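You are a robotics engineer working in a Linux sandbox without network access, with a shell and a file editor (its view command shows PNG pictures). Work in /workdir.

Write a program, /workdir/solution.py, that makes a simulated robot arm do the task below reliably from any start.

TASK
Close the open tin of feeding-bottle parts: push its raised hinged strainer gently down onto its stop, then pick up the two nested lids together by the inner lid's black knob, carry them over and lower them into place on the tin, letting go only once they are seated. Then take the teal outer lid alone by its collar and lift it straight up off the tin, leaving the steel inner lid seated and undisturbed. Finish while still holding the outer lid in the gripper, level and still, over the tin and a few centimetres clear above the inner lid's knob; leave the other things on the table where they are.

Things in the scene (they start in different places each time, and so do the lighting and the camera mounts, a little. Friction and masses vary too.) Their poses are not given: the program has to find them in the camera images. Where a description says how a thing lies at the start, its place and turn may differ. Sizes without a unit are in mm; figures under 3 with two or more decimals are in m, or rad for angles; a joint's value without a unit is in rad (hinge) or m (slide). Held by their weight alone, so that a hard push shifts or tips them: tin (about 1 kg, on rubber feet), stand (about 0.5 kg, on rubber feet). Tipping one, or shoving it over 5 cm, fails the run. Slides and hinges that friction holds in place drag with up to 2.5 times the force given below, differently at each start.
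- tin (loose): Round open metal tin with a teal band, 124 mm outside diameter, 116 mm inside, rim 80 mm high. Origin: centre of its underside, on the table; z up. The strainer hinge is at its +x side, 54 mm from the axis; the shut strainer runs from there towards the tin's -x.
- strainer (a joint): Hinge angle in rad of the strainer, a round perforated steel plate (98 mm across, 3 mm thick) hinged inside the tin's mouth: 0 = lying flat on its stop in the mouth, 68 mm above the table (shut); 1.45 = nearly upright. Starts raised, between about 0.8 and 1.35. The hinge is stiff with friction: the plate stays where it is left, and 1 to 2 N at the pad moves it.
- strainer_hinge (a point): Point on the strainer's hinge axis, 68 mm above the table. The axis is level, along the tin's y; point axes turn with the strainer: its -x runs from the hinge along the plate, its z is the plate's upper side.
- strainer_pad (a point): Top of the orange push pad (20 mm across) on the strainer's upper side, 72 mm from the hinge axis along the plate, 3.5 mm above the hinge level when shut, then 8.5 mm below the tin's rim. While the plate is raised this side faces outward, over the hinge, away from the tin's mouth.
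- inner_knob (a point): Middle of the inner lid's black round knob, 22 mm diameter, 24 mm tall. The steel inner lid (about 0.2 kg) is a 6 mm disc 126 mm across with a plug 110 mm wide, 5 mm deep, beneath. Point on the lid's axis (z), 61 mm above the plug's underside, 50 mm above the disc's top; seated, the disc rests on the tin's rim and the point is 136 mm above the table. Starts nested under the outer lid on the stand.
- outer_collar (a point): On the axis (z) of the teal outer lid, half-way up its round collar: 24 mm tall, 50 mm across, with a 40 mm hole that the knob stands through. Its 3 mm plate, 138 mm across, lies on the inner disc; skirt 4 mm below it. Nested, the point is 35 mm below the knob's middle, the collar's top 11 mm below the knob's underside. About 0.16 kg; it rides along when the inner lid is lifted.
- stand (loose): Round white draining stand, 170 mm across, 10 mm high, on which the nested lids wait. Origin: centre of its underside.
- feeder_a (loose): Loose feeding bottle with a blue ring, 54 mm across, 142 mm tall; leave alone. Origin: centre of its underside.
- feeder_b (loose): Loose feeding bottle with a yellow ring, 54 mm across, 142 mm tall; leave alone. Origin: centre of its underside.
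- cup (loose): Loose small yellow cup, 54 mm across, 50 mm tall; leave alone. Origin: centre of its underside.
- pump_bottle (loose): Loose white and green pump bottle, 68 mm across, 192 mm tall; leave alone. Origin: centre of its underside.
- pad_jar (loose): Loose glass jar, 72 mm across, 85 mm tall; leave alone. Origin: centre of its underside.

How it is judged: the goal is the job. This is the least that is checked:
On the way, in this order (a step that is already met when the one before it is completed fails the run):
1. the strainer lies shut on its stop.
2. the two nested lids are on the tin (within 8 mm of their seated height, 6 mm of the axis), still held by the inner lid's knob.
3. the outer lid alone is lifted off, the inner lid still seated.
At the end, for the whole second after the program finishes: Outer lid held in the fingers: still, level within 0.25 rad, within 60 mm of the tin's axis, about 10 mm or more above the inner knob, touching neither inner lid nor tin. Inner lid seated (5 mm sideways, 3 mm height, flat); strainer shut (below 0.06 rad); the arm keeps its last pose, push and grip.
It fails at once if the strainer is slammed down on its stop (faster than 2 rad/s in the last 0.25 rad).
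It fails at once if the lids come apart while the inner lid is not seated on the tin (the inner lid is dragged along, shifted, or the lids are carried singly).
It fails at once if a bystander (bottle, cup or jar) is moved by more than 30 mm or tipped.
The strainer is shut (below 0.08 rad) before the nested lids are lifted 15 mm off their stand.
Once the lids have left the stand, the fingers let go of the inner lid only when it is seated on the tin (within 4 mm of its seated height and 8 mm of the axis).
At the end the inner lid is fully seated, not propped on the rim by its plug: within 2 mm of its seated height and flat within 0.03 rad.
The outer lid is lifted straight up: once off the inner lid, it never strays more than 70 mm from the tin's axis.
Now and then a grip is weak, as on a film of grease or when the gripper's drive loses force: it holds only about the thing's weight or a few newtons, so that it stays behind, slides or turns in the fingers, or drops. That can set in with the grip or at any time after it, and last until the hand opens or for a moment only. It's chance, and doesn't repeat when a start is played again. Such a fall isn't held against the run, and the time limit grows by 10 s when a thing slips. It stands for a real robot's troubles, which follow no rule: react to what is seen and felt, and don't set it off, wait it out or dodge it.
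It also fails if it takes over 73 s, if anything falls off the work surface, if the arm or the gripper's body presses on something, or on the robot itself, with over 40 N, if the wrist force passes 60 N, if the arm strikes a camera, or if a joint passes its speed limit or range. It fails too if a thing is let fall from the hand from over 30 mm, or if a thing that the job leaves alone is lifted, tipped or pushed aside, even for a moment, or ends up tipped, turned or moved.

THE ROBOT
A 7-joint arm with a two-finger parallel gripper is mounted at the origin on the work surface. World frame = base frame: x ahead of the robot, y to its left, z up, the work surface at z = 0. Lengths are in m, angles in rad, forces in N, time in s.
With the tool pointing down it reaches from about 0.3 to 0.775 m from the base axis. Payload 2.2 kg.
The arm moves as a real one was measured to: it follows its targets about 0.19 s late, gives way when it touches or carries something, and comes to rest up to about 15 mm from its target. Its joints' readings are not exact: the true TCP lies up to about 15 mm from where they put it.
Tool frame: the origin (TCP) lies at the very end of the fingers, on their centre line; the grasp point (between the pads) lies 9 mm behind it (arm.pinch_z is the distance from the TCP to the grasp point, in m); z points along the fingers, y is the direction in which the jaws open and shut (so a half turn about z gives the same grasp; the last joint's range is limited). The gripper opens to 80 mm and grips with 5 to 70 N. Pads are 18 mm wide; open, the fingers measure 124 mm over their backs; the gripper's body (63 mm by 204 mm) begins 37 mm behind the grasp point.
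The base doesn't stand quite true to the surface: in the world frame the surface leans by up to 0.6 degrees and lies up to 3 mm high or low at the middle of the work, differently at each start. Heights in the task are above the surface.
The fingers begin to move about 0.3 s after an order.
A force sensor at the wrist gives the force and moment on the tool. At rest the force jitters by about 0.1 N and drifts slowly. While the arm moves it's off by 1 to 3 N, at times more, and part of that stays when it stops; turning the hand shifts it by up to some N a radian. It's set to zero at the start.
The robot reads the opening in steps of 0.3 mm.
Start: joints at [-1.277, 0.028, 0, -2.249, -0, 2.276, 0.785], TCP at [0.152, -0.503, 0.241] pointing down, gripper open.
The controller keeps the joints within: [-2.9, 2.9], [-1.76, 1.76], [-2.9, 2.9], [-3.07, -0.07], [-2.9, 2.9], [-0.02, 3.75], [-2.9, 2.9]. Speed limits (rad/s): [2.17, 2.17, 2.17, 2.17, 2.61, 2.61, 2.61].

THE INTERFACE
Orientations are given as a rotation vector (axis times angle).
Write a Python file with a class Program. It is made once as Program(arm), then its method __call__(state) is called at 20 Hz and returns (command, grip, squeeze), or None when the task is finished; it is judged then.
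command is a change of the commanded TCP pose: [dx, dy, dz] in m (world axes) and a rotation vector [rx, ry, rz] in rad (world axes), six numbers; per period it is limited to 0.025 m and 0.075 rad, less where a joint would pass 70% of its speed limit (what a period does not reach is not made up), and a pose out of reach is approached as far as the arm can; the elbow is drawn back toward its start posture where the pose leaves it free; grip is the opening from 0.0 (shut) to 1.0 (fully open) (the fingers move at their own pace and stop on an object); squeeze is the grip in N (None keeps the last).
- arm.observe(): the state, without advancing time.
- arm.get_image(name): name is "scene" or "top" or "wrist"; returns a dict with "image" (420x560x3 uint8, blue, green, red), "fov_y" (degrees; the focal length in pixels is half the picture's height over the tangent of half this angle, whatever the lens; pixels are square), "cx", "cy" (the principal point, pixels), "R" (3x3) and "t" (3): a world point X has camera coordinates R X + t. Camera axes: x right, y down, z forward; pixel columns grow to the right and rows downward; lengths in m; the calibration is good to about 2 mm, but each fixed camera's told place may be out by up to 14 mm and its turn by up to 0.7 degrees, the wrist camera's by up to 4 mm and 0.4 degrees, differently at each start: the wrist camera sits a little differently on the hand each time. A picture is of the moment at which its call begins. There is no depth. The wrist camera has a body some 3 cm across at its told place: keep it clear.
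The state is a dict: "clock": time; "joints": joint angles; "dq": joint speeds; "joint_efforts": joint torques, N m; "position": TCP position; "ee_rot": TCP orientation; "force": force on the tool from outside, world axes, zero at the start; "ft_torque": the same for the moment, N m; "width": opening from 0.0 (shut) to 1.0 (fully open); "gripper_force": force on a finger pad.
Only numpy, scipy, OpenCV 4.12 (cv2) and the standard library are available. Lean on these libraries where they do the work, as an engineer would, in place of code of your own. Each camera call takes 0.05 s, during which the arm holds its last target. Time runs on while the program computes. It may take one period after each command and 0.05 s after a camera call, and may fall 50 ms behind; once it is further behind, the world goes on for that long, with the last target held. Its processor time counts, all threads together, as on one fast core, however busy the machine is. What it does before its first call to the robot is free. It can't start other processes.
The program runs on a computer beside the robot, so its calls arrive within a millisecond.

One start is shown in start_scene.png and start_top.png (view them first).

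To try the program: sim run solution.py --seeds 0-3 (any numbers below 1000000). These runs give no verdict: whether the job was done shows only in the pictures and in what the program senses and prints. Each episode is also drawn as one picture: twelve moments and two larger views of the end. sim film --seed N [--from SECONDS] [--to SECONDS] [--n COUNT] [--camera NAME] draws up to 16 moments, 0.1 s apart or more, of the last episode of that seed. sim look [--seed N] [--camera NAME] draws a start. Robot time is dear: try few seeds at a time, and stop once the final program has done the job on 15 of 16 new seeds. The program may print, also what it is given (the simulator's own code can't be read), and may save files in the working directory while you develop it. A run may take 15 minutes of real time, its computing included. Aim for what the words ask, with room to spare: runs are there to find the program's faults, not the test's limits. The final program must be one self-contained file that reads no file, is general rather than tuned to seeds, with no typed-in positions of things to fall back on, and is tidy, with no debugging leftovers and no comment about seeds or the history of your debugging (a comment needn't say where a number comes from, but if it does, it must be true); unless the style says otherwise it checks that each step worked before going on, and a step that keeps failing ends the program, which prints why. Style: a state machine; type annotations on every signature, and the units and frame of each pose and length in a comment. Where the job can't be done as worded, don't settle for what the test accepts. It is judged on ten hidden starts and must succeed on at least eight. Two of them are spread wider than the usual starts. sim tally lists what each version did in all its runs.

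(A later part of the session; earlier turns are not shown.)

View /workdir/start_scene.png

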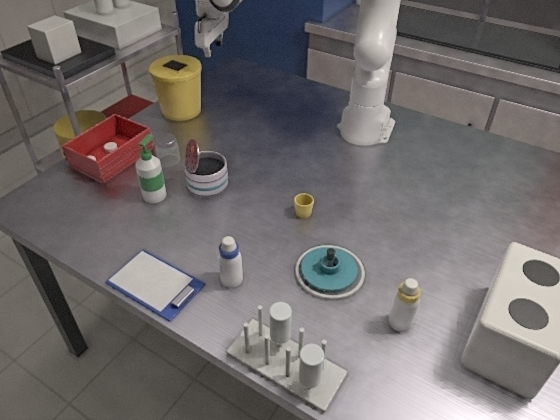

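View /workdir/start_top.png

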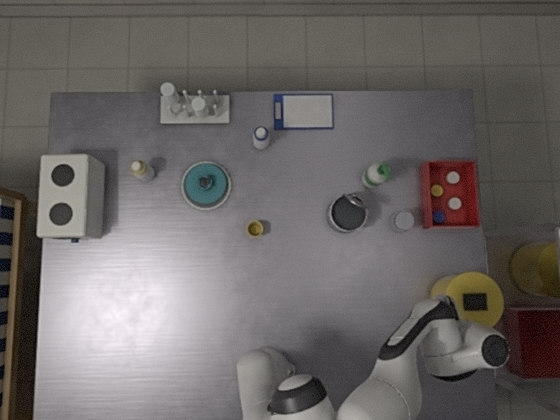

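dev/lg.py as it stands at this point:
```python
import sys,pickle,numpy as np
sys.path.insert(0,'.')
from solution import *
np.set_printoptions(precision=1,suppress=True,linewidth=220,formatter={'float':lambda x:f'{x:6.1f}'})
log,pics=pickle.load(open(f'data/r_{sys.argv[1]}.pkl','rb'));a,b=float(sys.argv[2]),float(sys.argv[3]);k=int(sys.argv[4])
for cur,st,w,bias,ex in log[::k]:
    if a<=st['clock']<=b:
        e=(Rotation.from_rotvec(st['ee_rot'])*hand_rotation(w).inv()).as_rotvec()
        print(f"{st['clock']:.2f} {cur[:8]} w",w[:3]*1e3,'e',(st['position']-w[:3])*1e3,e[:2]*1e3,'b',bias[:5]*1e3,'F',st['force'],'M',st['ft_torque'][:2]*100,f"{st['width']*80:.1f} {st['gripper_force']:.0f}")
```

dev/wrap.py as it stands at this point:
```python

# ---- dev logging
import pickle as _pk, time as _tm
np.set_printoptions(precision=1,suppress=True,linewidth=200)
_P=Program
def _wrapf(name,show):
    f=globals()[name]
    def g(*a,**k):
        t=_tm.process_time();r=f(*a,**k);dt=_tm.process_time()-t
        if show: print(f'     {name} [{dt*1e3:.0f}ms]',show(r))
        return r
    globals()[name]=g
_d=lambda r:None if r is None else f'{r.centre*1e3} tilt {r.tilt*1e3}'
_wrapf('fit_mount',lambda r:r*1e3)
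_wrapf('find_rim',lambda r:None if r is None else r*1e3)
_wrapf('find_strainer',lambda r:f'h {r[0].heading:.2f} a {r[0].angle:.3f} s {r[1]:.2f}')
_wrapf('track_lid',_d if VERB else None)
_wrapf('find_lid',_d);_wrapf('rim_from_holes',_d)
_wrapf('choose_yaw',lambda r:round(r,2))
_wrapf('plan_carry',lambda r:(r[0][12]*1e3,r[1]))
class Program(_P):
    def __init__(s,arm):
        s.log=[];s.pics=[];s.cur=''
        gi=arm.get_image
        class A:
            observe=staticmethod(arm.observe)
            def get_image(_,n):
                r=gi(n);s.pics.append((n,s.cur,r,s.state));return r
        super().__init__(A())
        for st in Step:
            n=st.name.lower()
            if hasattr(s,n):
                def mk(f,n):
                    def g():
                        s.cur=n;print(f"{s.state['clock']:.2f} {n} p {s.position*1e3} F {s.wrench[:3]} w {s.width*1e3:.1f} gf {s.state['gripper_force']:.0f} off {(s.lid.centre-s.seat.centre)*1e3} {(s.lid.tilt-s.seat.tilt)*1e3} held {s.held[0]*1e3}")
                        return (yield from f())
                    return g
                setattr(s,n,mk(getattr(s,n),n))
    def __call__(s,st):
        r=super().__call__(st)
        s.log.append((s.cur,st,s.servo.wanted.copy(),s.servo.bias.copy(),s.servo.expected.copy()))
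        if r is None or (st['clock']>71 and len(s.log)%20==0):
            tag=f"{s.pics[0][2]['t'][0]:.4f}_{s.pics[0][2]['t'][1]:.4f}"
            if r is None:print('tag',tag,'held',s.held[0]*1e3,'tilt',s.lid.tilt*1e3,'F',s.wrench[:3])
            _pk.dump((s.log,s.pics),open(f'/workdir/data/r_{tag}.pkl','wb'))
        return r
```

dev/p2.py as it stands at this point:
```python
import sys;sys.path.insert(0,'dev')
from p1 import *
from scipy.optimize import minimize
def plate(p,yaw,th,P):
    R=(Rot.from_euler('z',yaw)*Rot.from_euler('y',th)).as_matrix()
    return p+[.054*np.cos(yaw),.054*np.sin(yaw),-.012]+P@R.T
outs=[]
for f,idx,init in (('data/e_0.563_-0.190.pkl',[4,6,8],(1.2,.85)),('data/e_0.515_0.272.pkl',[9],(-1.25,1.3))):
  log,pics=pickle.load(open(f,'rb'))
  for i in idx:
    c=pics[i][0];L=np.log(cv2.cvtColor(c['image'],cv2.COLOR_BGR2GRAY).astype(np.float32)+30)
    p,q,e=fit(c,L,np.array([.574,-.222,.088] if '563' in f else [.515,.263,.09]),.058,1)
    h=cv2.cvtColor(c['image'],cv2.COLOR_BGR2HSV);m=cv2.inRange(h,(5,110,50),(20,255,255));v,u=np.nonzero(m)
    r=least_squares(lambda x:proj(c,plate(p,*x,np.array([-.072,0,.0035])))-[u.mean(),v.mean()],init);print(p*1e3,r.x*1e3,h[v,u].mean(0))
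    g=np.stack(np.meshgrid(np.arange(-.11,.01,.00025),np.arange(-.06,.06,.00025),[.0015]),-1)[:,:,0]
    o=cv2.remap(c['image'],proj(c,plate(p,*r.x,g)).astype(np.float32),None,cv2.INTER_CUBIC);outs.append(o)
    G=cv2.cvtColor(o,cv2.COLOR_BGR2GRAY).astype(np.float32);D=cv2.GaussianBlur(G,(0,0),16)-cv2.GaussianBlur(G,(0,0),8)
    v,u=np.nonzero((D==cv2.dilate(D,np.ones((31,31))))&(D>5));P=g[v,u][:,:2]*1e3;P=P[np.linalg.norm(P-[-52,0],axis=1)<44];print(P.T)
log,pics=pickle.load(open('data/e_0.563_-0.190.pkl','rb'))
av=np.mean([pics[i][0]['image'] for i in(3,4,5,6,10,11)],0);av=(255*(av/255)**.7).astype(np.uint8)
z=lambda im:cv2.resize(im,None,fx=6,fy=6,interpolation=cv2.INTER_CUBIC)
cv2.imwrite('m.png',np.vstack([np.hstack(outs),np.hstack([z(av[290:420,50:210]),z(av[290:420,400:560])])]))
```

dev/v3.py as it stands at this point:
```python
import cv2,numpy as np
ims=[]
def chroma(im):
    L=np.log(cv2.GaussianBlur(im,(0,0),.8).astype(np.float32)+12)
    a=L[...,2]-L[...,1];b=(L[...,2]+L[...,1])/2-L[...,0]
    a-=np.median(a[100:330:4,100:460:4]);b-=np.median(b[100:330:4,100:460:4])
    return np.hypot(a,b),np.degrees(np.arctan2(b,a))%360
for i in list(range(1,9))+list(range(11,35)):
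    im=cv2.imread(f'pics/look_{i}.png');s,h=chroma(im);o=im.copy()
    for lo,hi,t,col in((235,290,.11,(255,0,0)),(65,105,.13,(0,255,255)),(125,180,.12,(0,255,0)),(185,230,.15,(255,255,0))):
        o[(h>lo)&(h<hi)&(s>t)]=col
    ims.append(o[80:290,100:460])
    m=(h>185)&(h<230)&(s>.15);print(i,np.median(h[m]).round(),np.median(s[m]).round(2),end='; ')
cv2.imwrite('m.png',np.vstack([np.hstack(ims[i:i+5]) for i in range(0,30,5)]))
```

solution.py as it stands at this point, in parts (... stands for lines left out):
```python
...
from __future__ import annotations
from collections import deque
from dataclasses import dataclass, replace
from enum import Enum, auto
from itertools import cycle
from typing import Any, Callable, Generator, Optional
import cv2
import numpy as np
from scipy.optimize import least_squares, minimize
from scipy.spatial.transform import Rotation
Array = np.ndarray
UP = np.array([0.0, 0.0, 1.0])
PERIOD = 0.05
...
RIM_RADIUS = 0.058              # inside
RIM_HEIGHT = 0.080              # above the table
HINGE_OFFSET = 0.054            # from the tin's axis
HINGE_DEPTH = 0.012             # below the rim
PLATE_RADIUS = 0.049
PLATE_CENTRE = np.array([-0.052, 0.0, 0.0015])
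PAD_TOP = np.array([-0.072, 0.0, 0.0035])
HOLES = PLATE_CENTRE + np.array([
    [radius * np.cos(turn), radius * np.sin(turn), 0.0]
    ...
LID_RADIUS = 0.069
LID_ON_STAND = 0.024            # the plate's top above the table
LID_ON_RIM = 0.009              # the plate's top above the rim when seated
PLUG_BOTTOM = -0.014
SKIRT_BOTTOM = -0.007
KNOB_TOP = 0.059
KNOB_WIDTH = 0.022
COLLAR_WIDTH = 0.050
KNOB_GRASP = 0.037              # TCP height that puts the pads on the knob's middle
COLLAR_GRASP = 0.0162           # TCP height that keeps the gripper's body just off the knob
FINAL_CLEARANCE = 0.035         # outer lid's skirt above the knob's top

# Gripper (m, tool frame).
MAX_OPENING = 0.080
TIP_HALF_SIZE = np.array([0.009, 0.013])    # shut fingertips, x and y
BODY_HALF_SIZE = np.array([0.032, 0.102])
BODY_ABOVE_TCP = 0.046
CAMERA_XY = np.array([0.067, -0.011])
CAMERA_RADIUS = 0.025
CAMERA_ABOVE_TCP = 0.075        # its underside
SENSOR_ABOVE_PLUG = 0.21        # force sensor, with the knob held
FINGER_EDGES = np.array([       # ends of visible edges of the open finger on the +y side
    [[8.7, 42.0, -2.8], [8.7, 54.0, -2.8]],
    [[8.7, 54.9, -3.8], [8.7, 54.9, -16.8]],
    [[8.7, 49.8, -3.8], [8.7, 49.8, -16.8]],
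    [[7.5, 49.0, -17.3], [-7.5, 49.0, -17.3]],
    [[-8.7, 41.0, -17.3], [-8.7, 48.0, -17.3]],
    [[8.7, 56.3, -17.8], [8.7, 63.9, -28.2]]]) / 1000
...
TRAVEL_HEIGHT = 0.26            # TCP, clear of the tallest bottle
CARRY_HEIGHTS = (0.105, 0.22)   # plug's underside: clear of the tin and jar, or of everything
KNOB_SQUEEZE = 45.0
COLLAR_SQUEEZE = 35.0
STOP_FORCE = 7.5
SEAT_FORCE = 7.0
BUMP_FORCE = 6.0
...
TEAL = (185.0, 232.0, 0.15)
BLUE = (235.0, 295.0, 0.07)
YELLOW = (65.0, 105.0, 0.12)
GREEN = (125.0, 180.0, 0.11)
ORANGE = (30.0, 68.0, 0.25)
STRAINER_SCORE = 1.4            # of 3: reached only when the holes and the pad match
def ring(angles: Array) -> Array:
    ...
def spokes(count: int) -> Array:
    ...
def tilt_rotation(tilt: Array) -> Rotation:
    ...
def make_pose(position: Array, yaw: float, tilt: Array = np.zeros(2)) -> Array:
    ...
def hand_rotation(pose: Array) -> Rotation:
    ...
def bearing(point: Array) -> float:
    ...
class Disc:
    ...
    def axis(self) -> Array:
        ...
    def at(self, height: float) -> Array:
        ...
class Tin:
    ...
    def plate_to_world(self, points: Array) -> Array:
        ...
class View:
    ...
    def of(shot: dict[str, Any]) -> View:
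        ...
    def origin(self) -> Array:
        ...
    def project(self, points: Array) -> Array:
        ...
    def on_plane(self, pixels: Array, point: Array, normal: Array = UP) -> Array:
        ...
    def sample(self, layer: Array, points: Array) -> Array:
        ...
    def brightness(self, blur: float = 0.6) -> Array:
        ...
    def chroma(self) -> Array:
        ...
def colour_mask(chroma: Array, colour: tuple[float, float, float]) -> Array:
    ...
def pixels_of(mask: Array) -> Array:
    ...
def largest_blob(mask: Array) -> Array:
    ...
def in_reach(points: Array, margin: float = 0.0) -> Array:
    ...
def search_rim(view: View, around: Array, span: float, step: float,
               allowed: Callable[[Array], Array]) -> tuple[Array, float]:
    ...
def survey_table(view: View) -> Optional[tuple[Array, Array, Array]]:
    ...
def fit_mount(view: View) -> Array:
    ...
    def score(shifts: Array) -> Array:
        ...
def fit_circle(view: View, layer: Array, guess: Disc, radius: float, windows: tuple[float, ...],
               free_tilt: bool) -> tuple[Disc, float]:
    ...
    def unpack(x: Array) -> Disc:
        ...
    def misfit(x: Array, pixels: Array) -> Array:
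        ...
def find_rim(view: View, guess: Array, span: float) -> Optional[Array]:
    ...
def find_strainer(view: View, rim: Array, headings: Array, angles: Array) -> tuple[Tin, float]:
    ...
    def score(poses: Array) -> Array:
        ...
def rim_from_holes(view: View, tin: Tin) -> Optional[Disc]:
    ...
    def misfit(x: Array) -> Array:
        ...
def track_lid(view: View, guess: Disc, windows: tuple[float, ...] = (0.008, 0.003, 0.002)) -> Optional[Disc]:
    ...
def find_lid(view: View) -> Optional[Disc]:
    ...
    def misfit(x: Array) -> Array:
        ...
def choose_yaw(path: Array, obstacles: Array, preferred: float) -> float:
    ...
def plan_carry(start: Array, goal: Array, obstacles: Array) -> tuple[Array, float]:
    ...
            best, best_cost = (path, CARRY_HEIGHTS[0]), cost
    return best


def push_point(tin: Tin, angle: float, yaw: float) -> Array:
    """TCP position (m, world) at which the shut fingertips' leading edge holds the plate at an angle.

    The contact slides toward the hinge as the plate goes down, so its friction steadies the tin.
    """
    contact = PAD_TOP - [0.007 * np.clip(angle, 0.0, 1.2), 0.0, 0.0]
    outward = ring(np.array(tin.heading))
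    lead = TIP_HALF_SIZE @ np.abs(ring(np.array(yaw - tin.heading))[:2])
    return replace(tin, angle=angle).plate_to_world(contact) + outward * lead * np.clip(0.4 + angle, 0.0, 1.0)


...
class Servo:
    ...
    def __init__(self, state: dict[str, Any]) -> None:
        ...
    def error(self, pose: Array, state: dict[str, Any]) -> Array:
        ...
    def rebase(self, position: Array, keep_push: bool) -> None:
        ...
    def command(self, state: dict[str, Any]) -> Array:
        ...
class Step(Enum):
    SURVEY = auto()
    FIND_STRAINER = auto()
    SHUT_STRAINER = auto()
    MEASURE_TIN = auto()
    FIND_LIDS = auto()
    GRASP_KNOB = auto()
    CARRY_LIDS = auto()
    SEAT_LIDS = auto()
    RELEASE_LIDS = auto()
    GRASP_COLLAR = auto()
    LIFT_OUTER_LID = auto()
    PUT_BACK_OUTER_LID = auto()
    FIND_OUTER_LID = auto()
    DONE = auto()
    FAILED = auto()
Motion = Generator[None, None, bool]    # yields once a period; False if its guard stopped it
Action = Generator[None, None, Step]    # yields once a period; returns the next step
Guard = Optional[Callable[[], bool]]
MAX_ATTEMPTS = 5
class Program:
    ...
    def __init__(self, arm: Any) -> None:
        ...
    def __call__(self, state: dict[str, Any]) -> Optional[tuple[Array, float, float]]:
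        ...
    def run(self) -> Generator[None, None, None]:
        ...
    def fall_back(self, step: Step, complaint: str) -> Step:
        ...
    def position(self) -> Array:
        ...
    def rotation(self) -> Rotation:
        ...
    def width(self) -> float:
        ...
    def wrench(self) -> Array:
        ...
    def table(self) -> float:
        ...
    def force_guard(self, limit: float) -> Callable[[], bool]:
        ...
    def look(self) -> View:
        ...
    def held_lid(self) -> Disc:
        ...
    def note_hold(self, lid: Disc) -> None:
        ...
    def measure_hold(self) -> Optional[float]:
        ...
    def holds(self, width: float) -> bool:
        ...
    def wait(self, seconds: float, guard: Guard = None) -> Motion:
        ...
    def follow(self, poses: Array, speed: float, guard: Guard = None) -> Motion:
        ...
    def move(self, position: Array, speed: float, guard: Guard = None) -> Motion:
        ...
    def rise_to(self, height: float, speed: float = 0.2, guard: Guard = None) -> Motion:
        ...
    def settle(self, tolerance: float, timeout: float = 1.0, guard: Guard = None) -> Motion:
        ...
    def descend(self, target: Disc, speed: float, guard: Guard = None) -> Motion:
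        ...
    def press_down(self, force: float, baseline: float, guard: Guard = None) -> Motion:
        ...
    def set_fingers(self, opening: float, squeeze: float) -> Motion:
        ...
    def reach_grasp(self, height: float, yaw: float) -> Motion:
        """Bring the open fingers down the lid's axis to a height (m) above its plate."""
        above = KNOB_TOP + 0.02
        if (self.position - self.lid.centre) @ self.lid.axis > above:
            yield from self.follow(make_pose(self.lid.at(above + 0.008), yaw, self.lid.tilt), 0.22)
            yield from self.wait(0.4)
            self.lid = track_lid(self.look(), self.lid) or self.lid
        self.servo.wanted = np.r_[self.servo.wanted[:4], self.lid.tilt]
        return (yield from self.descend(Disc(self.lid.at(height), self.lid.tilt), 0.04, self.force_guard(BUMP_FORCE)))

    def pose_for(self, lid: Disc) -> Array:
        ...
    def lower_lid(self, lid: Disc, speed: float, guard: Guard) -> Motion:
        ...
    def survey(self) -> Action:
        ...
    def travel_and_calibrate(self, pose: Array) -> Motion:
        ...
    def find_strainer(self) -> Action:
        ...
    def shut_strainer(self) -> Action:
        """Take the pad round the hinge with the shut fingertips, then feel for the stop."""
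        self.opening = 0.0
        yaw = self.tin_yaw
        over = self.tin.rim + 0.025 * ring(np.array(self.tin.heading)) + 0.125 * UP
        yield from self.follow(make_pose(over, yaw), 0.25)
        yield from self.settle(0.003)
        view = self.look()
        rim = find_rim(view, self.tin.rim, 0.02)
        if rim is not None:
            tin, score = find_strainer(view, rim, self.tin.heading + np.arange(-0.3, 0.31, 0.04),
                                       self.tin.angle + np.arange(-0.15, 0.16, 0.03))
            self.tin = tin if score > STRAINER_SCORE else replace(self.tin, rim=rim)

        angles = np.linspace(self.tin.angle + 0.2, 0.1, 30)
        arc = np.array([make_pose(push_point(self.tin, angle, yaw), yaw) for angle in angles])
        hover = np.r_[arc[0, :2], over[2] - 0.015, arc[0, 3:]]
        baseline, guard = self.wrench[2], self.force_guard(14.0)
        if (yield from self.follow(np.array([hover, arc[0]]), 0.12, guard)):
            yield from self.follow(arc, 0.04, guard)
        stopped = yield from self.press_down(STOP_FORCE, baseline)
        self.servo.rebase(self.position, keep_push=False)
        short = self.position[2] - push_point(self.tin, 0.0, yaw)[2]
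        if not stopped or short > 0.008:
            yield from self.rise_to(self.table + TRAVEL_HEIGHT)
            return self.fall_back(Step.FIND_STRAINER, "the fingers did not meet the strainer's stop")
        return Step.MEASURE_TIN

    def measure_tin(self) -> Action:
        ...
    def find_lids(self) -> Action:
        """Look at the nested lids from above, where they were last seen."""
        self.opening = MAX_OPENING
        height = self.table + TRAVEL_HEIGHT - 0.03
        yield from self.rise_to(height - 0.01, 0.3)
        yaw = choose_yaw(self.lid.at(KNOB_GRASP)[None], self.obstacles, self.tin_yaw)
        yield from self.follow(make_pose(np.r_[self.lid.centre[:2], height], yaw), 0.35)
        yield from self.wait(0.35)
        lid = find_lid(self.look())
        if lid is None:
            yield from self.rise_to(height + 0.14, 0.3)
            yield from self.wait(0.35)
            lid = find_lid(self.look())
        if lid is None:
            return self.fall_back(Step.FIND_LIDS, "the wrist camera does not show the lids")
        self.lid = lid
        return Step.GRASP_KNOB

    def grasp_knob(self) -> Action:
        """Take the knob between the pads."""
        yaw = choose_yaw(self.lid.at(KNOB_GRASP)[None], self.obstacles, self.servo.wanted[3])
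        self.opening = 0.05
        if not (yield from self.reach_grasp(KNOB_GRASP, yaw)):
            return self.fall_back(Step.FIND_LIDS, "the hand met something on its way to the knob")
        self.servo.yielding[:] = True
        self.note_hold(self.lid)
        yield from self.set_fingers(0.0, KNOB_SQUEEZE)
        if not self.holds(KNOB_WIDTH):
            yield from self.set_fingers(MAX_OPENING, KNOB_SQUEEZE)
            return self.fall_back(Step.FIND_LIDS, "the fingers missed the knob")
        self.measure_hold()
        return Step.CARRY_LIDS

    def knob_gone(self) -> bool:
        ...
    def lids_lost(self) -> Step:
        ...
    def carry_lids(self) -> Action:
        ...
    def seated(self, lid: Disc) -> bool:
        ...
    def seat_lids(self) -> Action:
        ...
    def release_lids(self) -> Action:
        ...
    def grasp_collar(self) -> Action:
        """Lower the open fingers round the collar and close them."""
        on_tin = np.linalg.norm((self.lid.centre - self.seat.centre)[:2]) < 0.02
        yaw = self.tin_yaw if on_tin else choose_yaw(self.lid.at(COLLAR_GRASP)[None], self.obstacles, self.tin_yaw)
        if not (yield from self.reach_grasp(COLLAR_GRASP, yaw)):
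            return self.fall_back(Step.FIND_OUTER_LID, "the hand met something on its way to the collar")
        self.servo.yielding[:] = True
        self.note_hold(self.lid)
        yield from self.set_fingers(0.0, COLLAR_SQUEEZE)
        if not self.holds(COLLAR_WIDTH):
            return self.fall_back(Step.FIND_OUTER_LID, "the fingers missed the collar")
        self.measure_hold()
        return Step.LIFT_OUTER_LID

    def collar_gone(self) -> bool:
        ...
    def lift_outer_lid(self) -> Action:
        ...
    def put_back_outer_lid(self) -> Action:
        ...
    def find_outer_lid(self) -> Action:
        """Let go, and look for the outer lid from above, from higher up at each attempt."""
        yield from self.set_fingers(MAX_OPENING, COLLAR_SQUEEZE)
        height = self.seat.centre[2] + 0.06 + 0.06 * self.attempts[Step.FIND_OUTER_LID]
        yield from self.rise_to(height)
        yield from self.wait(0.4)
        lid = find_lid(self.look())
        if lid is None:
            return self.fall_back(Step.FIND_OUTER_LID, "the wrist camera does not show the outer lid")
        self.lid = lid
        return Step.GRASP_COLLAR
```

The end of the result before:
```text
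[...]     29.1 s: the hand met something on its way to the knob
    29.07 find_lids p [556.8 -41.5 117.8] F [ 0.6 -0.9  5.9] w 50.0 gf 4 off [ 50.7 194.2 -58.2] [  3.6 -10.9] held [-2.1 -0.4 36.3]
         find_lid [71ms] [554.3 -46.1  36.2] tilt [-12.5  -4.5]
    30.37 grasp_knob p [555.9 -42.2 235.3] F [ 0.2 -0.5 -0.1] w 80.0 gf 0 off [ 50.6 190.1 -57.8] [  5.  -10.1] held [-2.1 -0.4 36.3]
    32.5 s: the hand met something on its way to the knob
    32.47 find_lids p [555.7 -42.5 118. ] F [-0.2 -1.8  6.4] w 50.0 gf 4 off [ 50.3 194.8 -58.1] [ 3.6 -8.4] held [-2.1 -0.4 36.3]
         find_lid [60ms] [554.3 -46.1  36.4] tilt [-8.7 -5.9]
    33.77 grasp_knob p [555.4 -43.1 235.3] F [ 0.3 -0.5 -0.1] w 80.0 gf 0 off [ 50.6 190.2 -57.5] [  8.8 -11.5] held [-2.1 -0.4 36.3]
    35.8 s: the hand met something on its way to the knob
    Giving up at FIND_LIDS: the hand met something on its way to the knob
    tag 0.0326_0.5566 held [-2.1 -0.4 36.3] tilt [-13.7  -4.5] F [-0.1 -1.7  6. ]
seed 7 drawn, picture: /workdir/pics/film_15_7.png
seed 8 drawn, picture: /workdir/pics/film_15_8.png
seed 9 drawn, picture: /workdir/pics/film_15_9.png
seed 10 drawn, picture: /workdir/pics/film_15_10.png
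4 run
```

```bash
cd /workdir; cat > dev/pv.py <<'E'
import sys,pickle,cv2,numpy as np
ims=[]
for a in sys.argv[1:]:
    tag,t0,t1=a.split(',');log,pics=pickle.load(open(f'data/r_{tag}.pkl','rb'))
    for n,cur,c,st in pics:
        if float(t0)<=st['clock']<=float(t1):
            im=c['image'].copy();cv2.putText(im,f"{st['clock']:.1f} {cur}",(5,20),0,.6,(0,255,255),2);ims.append(im)
while len(ims)%3:ims.append(ims[0]*0)
cv2.imwrite('m.png',np.vstack([np.hstack(ims[i:i+3]) for i in range(0,len(ims),3)]))
E
python3 dev/pv.py -0.0197_0.5627,23,31.5 0.0326_0.5566,22.5,29
```

View /workdir/m.png

View /workdir/pics/film_15_7.png

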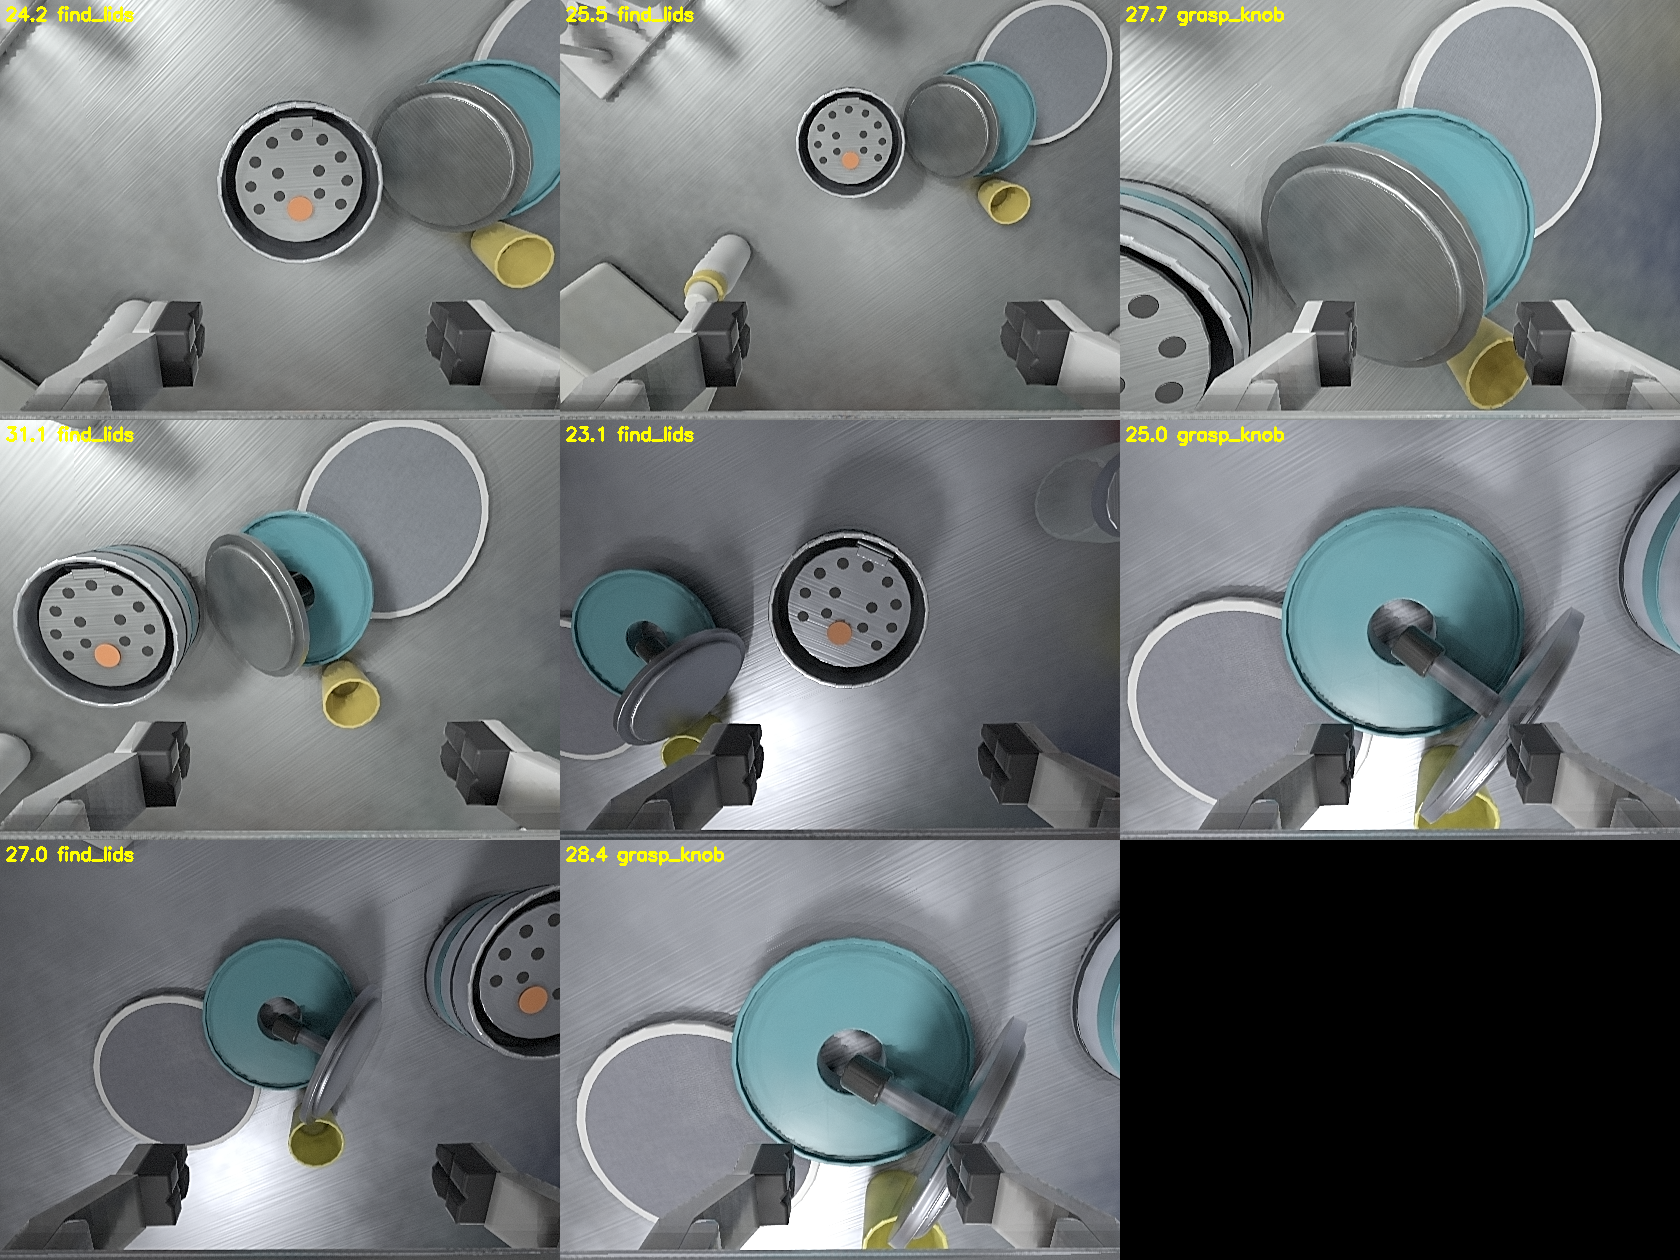

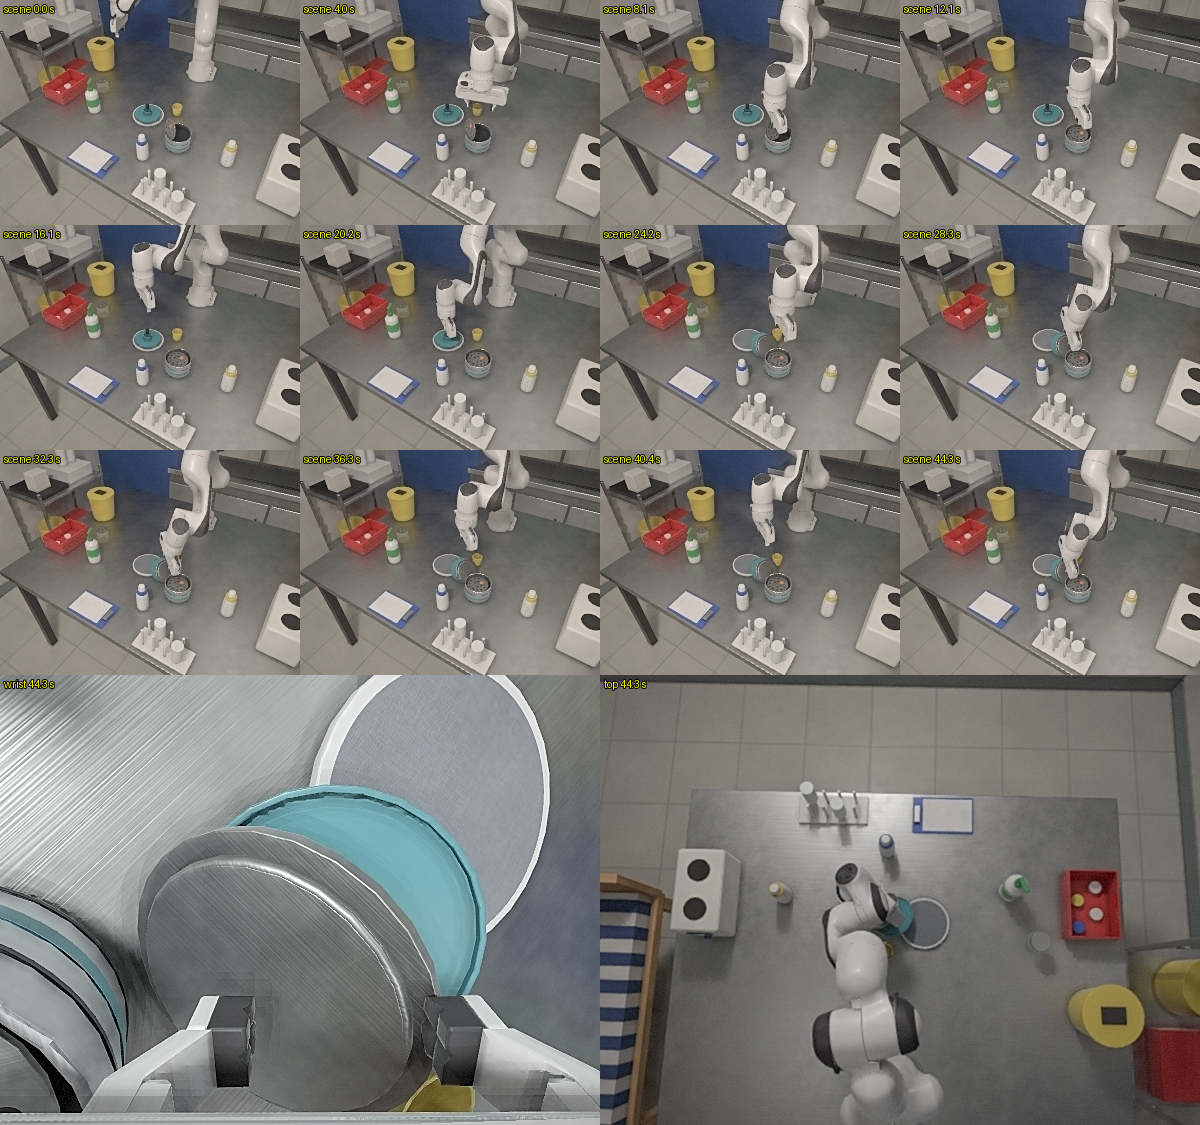

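```bash
cd /workdir; python3 - <<'E'
s=open('solution.py').read()
def rep(a,b):
    global s
    assert s.count(a)==1,a
    s=s.replace(a,b)
rep("""    contact = PAD_TOP - [0.007 * np.clip(angle, 0.0, 1.2), 0.0, 0.0]
""","""    raised = max(tin.angle, 0.3)
    beyond_middle = np.interp(angle, [0.0, 0.35 * raised, raised, raised + 0.2], [0.001, -0.004, 0.006, 0.009])
    contact = PAD_TOP - [beyond_middle, 0.0, 0.0]
""")
rep("The contact slides toward the hinge as the plate goes down, so its friction steadies the tin.","While the plate is steep the contact slides toward the hinge, so its friction steadies the tin.")
rep("""        hover = np.r_[arc[0, :2], over[2] - 0.015, arc[0, 3:]]
        baseline, guard = self.wrench[2], self.force_guard(14.0)
        if (yield from self.follow(np.array([hover, arc[0]]), 0.12, guard)):
            yield from self.follow(arc, 0.04, guard)
""","""        baseline, guard = self.wrench[2], self.force_guard(14.0)
        yield from self.move(np.r_[arc[0, :2], over[2] - 0.015], 0.12)
        if (yield from self.descend(Disc(arc[0, :3], np.zeros(2)), 0.08, guard)):
            yield from self.follow(arc[1:], 0.04, guard)
""")
rep("""            yield from self.follow(make_pose(self.lid.at(above + 0.008), yaw, self.lid.tilt), 0.22)
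""","""            hover = make_pose(self.lid.at(above + 0.008), yaw, self.lid.tilt)
            turned = np.r_[hover[:2], self.servo.wanted[2], hover[3:]]
            if not (yield from self.follow(np.array([turned, hover]), 0.22, self.force_guard(2 * BUMP_FORCE))):
                return False
""")
rep("""does not show the lids")
""","""does not show the lids")
        if np.linalg.norm(lid.tilt) > MAX_GRASP_TILT:
            return self.fall_back(Step.FIND_LIDS, "the lids lie too steeply to be taken")
""")
rep("""does not show the outer lid")
""","""does not show the outer lid")
        if np.linalg.norm(lid.tilt) > MAX_GRASP_TILT:
            return self.fall_back(Step.FIND_OUTER_LID, "the outer lid lies too steeply to be taken")
""")
rep("\n# Gripper (m","MAX_GRASP_TILT = 0.75           # rad\n\n# Gripper (m")
rep('"the hand met something on its way to the knob"','"something is in the way of the knob"')
rep('"the hand met something on its way to the collar"','"something is in the way of the collar"')
rep("height = self.seat.centre[2] + 0.06 + 0.06 * self.attempts[Step.FIND_OUTER_LID]","height = self.seat.centre[2] + 0.08 + 0.04 * self.attempts[Step.FIND_OUTER_LID]")
open('solution.py','w').write(s)
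E
cat > dev/t4.py <<'E'
import sys,pickle,glob,time;sys.path.insert(0,'.')
from solution import *
c=pickle.load(open('data/e_0.515_0.272.pkl','rb'))[1][0][0]
def gap(path,ob,yaw):
    o=(ob[None]-path[:,None]).reshape(-1,3);x=ring(np.array(yaw));l=np.c_[o@x,o@np.cross(x,UP)]
    a=np.linalg.norm(np.maximum(abs(l)-BODY_HALF_SIZE,0),axis=1)[o[:,2]>.03].min();b=(np.linalg.norm(l-CAMERA_XY,axis=1)-.025)[o[:,2]>.06].min();return round(min(a,b)*1e3)
for i in list(range(1,9))+list(range(11,35)):
    v=View.of(dict(c,image=cv2.imread(f'pics/look_{i}.png')));rim,lid,ob=survey_table(v);out=[]
    for h in(-1.2,0,1.2):
        T=Tin(rim,h,1.2);path=np.vstack([[push_point(T,a,h) for a in(0,.4,.8)],rim+.02*UP]);y=choose_yaw(path,ob,h);out.append((round(y,1),gap(path,ob,y)))
    p=(lid+.037*UP)[None];y=choose_yaw(p,ob,0);print(i,out,round(y,1),gap(p,ob,y),plan_carry(lid[:2],rim[:2],ob)[1])
E
python3 dev/t4.py; python3 dev/lg.py -0.0102_0.5815 48.3 50.1 2 | cut -c1-50,135-
```

```text
1 [(1.2, 53), (1.2, 61), (1.2, 60)] -0.0 101 0.105
2 [(1.6, 62), (1.5, 65), (1.6, 62)] 0.5 59 0.105
3 [(-1.2, 220), (-0.0, 249), (1.2, 216)] -0.4 63 0.105
4 [(-1.1, 132), (-0.0, 160), (1.2, 179)] -0.1 61 0.105
5 [(0.4, 56), (2.3, 63), (2.3, 61)] -0.0 61 0.105
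6 [(-1.2, 60), (-0.0, 60), (1.3, 61)] 0.1 60 0.105
7 [(0.2, 52), (2.5, 62), (2.5, 61)] -0.0 192 0.105
8 [(-1.2, 80), (0.0, 85), (1.7, 60)] -0.0 140 0.105
11 [(-0.3, 63), (0.0, 88), (1.2, 100)] -0.1 62 0.105
12 [(-1.2, 92), (0.0, 80), (1.3, 61)] 1.2 61 0.105
13 [(-1.4, 60), (-0.0, 61), (1.6, 61)] -0.0 124 0.105
14 [(-1.2, 85), (0.0, 83), (1.2, 79)] 0.0 138 0.105
15 [(-0.8, 59), (0.0, 81), (1.2, 99)] -0.0 221 0.105
16 [(-1.2, 125), (0.0, 131), (1.2, 138)] 1.7 51 0.105
17 [(-1.2, 67), (0.0, 81), (2.0, 63)] 0.0 86 0.105
18 [(-1.2, 82), (0.0, 84), (1.2, 91)] 0.0 174 0.105
19 [(-2.3, 14), (-2.3, 14), (0.8, 13)] 0.0 157 0.105
20 [(-1.2, 97), (0.0, 109), (1.2, 135)] 0.0 164 0.105
21 [(-1.2, 168), (0.0, 185), (1.2, 210)] -0.0 98 0.105
22 [(-1.2, 135), (-0.0, 128), (1.2, 99)] 0.0 71 0.105
23 [(-1.1, 87), (0.0, 123), (1.2, 135)] -0.0 101 0.105
24 [(0.9, 55), (0.9, 62), (1.0, 58)] 0.4 50 0.105
25 [(-1.2, 71), (0.2, 60), (1.2, 84)] 0.0 92 0.105
26 [(-1.2, 54), (-1.2, 61), (2.0, 61)] -0.0 183 0.105
27 [(-1.2, 129), (-0.0, 132), (1.2, 138)] -0.0 172 0.105
28 [(-1.1, 76), (-0.0, 92), (1.2, 120)] -0.0 134 0.105
29 [(-0.3, 53), (-0.4, 59), (1.7, 63)] 0.0 224 0.105
30 [(3.3, 50), (1.3, 51), (1.4, 49)] -0.0 88 0.105
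31 [(-0.7, 60), (0.0, 61), (0.8, 62)] -0.0 62 0.105
32 [(2.3, 37), (2.1, 41), (2.4, 45)] 0.0 177 0.105
33 [(-1.0, 124), (-0.0, 153), (1.2, 132)] 0.0 74 0.105
34 [(-1.2, 114), (-0.0, 124), (1.2, 99)] 0.0 111 0.105
48.33 grasp_co w [ 632.5  128.4  108.6] e [  -0.0 .5   -0.0] M [   2.1    0.7] 59.3 0
48.42 grasp_co w [ 632.5  128.4  108.6] e [  -0.0 .1   -0.3] M [  -6.8   -2.2] 49.8 24
48.52 grasp_co w [ 632.5  128.4  108.6] e [  -0.0 .7   -0.1] M [   5.7    3.4] 49.0 35
48.62 lift_out w [ 632.5  128.4  109.1] e [  -0.0 .4   -0.0] M [   6.2    4.0] 49.0 35
48.77 lift_out w [ 632.5  128.4  111.5] e [  -0.0 .6    0.1] M [   6.2    3.8] 49.0 35
48.88 lift_out w [ 632.5  128.4  115.9] e [  -0.0 .6   -0.1] M [   6.6    4.4] 49.0 35
48.98 lift_out w [ 632.5  128.7  121.7] e [  -0.0 .5   -0.2] M [   6.8    3.5] 49.0 35
49.08 lift_out w [ 632.5  129.4  127.5] e [   0.1 .6   -1.8] M [   1.0    3.1] 49.0 35
49.17 lift_out w [ 632.5  130.1  133.3] e [   0.9 .8   -2.3] M [   7.2    7.6] 49.0 35
49.27 lift_out w [ 632.5  130.6  139.2] e [   2.6 .5   -1.5] M [   1.5    1.8] 49.0 35
49.38 lift_out w [ 632.5  130.6  145.0] e [   3.6 .4   -1.9] M [   1.4    0.9] 49.0 35
49.48 lift_out w [ 632.5  130.6  150.9] e [   3.2 .9   -1.8] M [   2.4    3.2] 49.0 35
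49.58 lift_out w [ 632.5  130.6  156.7] e [   2.3 .4   -1.2] M [   2.1    2.8] 49.0 35
49.67 lift_out w [ 632.5  130.6  162.6] e [   1.3 .8   -1.4] M [   1.8    2.5] 49.0 35
49.77 lift_out w [ 632.5  130.6  168.4] e [   0.5 .3   -1.7] M [   1.7    1.3] 49.0 35
49.88 lift_out w [ 632.5  130.6  174.3] e [  -0.1 .8   -1.6] M [   1.4    1.0] 49.0 35
49.98 lift_out w [ 632.5  130.6  180.1] e [  -0.3 .9   -1.4] M [  16.6    6.2] 48.5 13
50.08 find_out w [ 632.5  130.6  171.3] e [  -0.1 .2   -0.4] M [   1.9    0.1] 36.0 0
```

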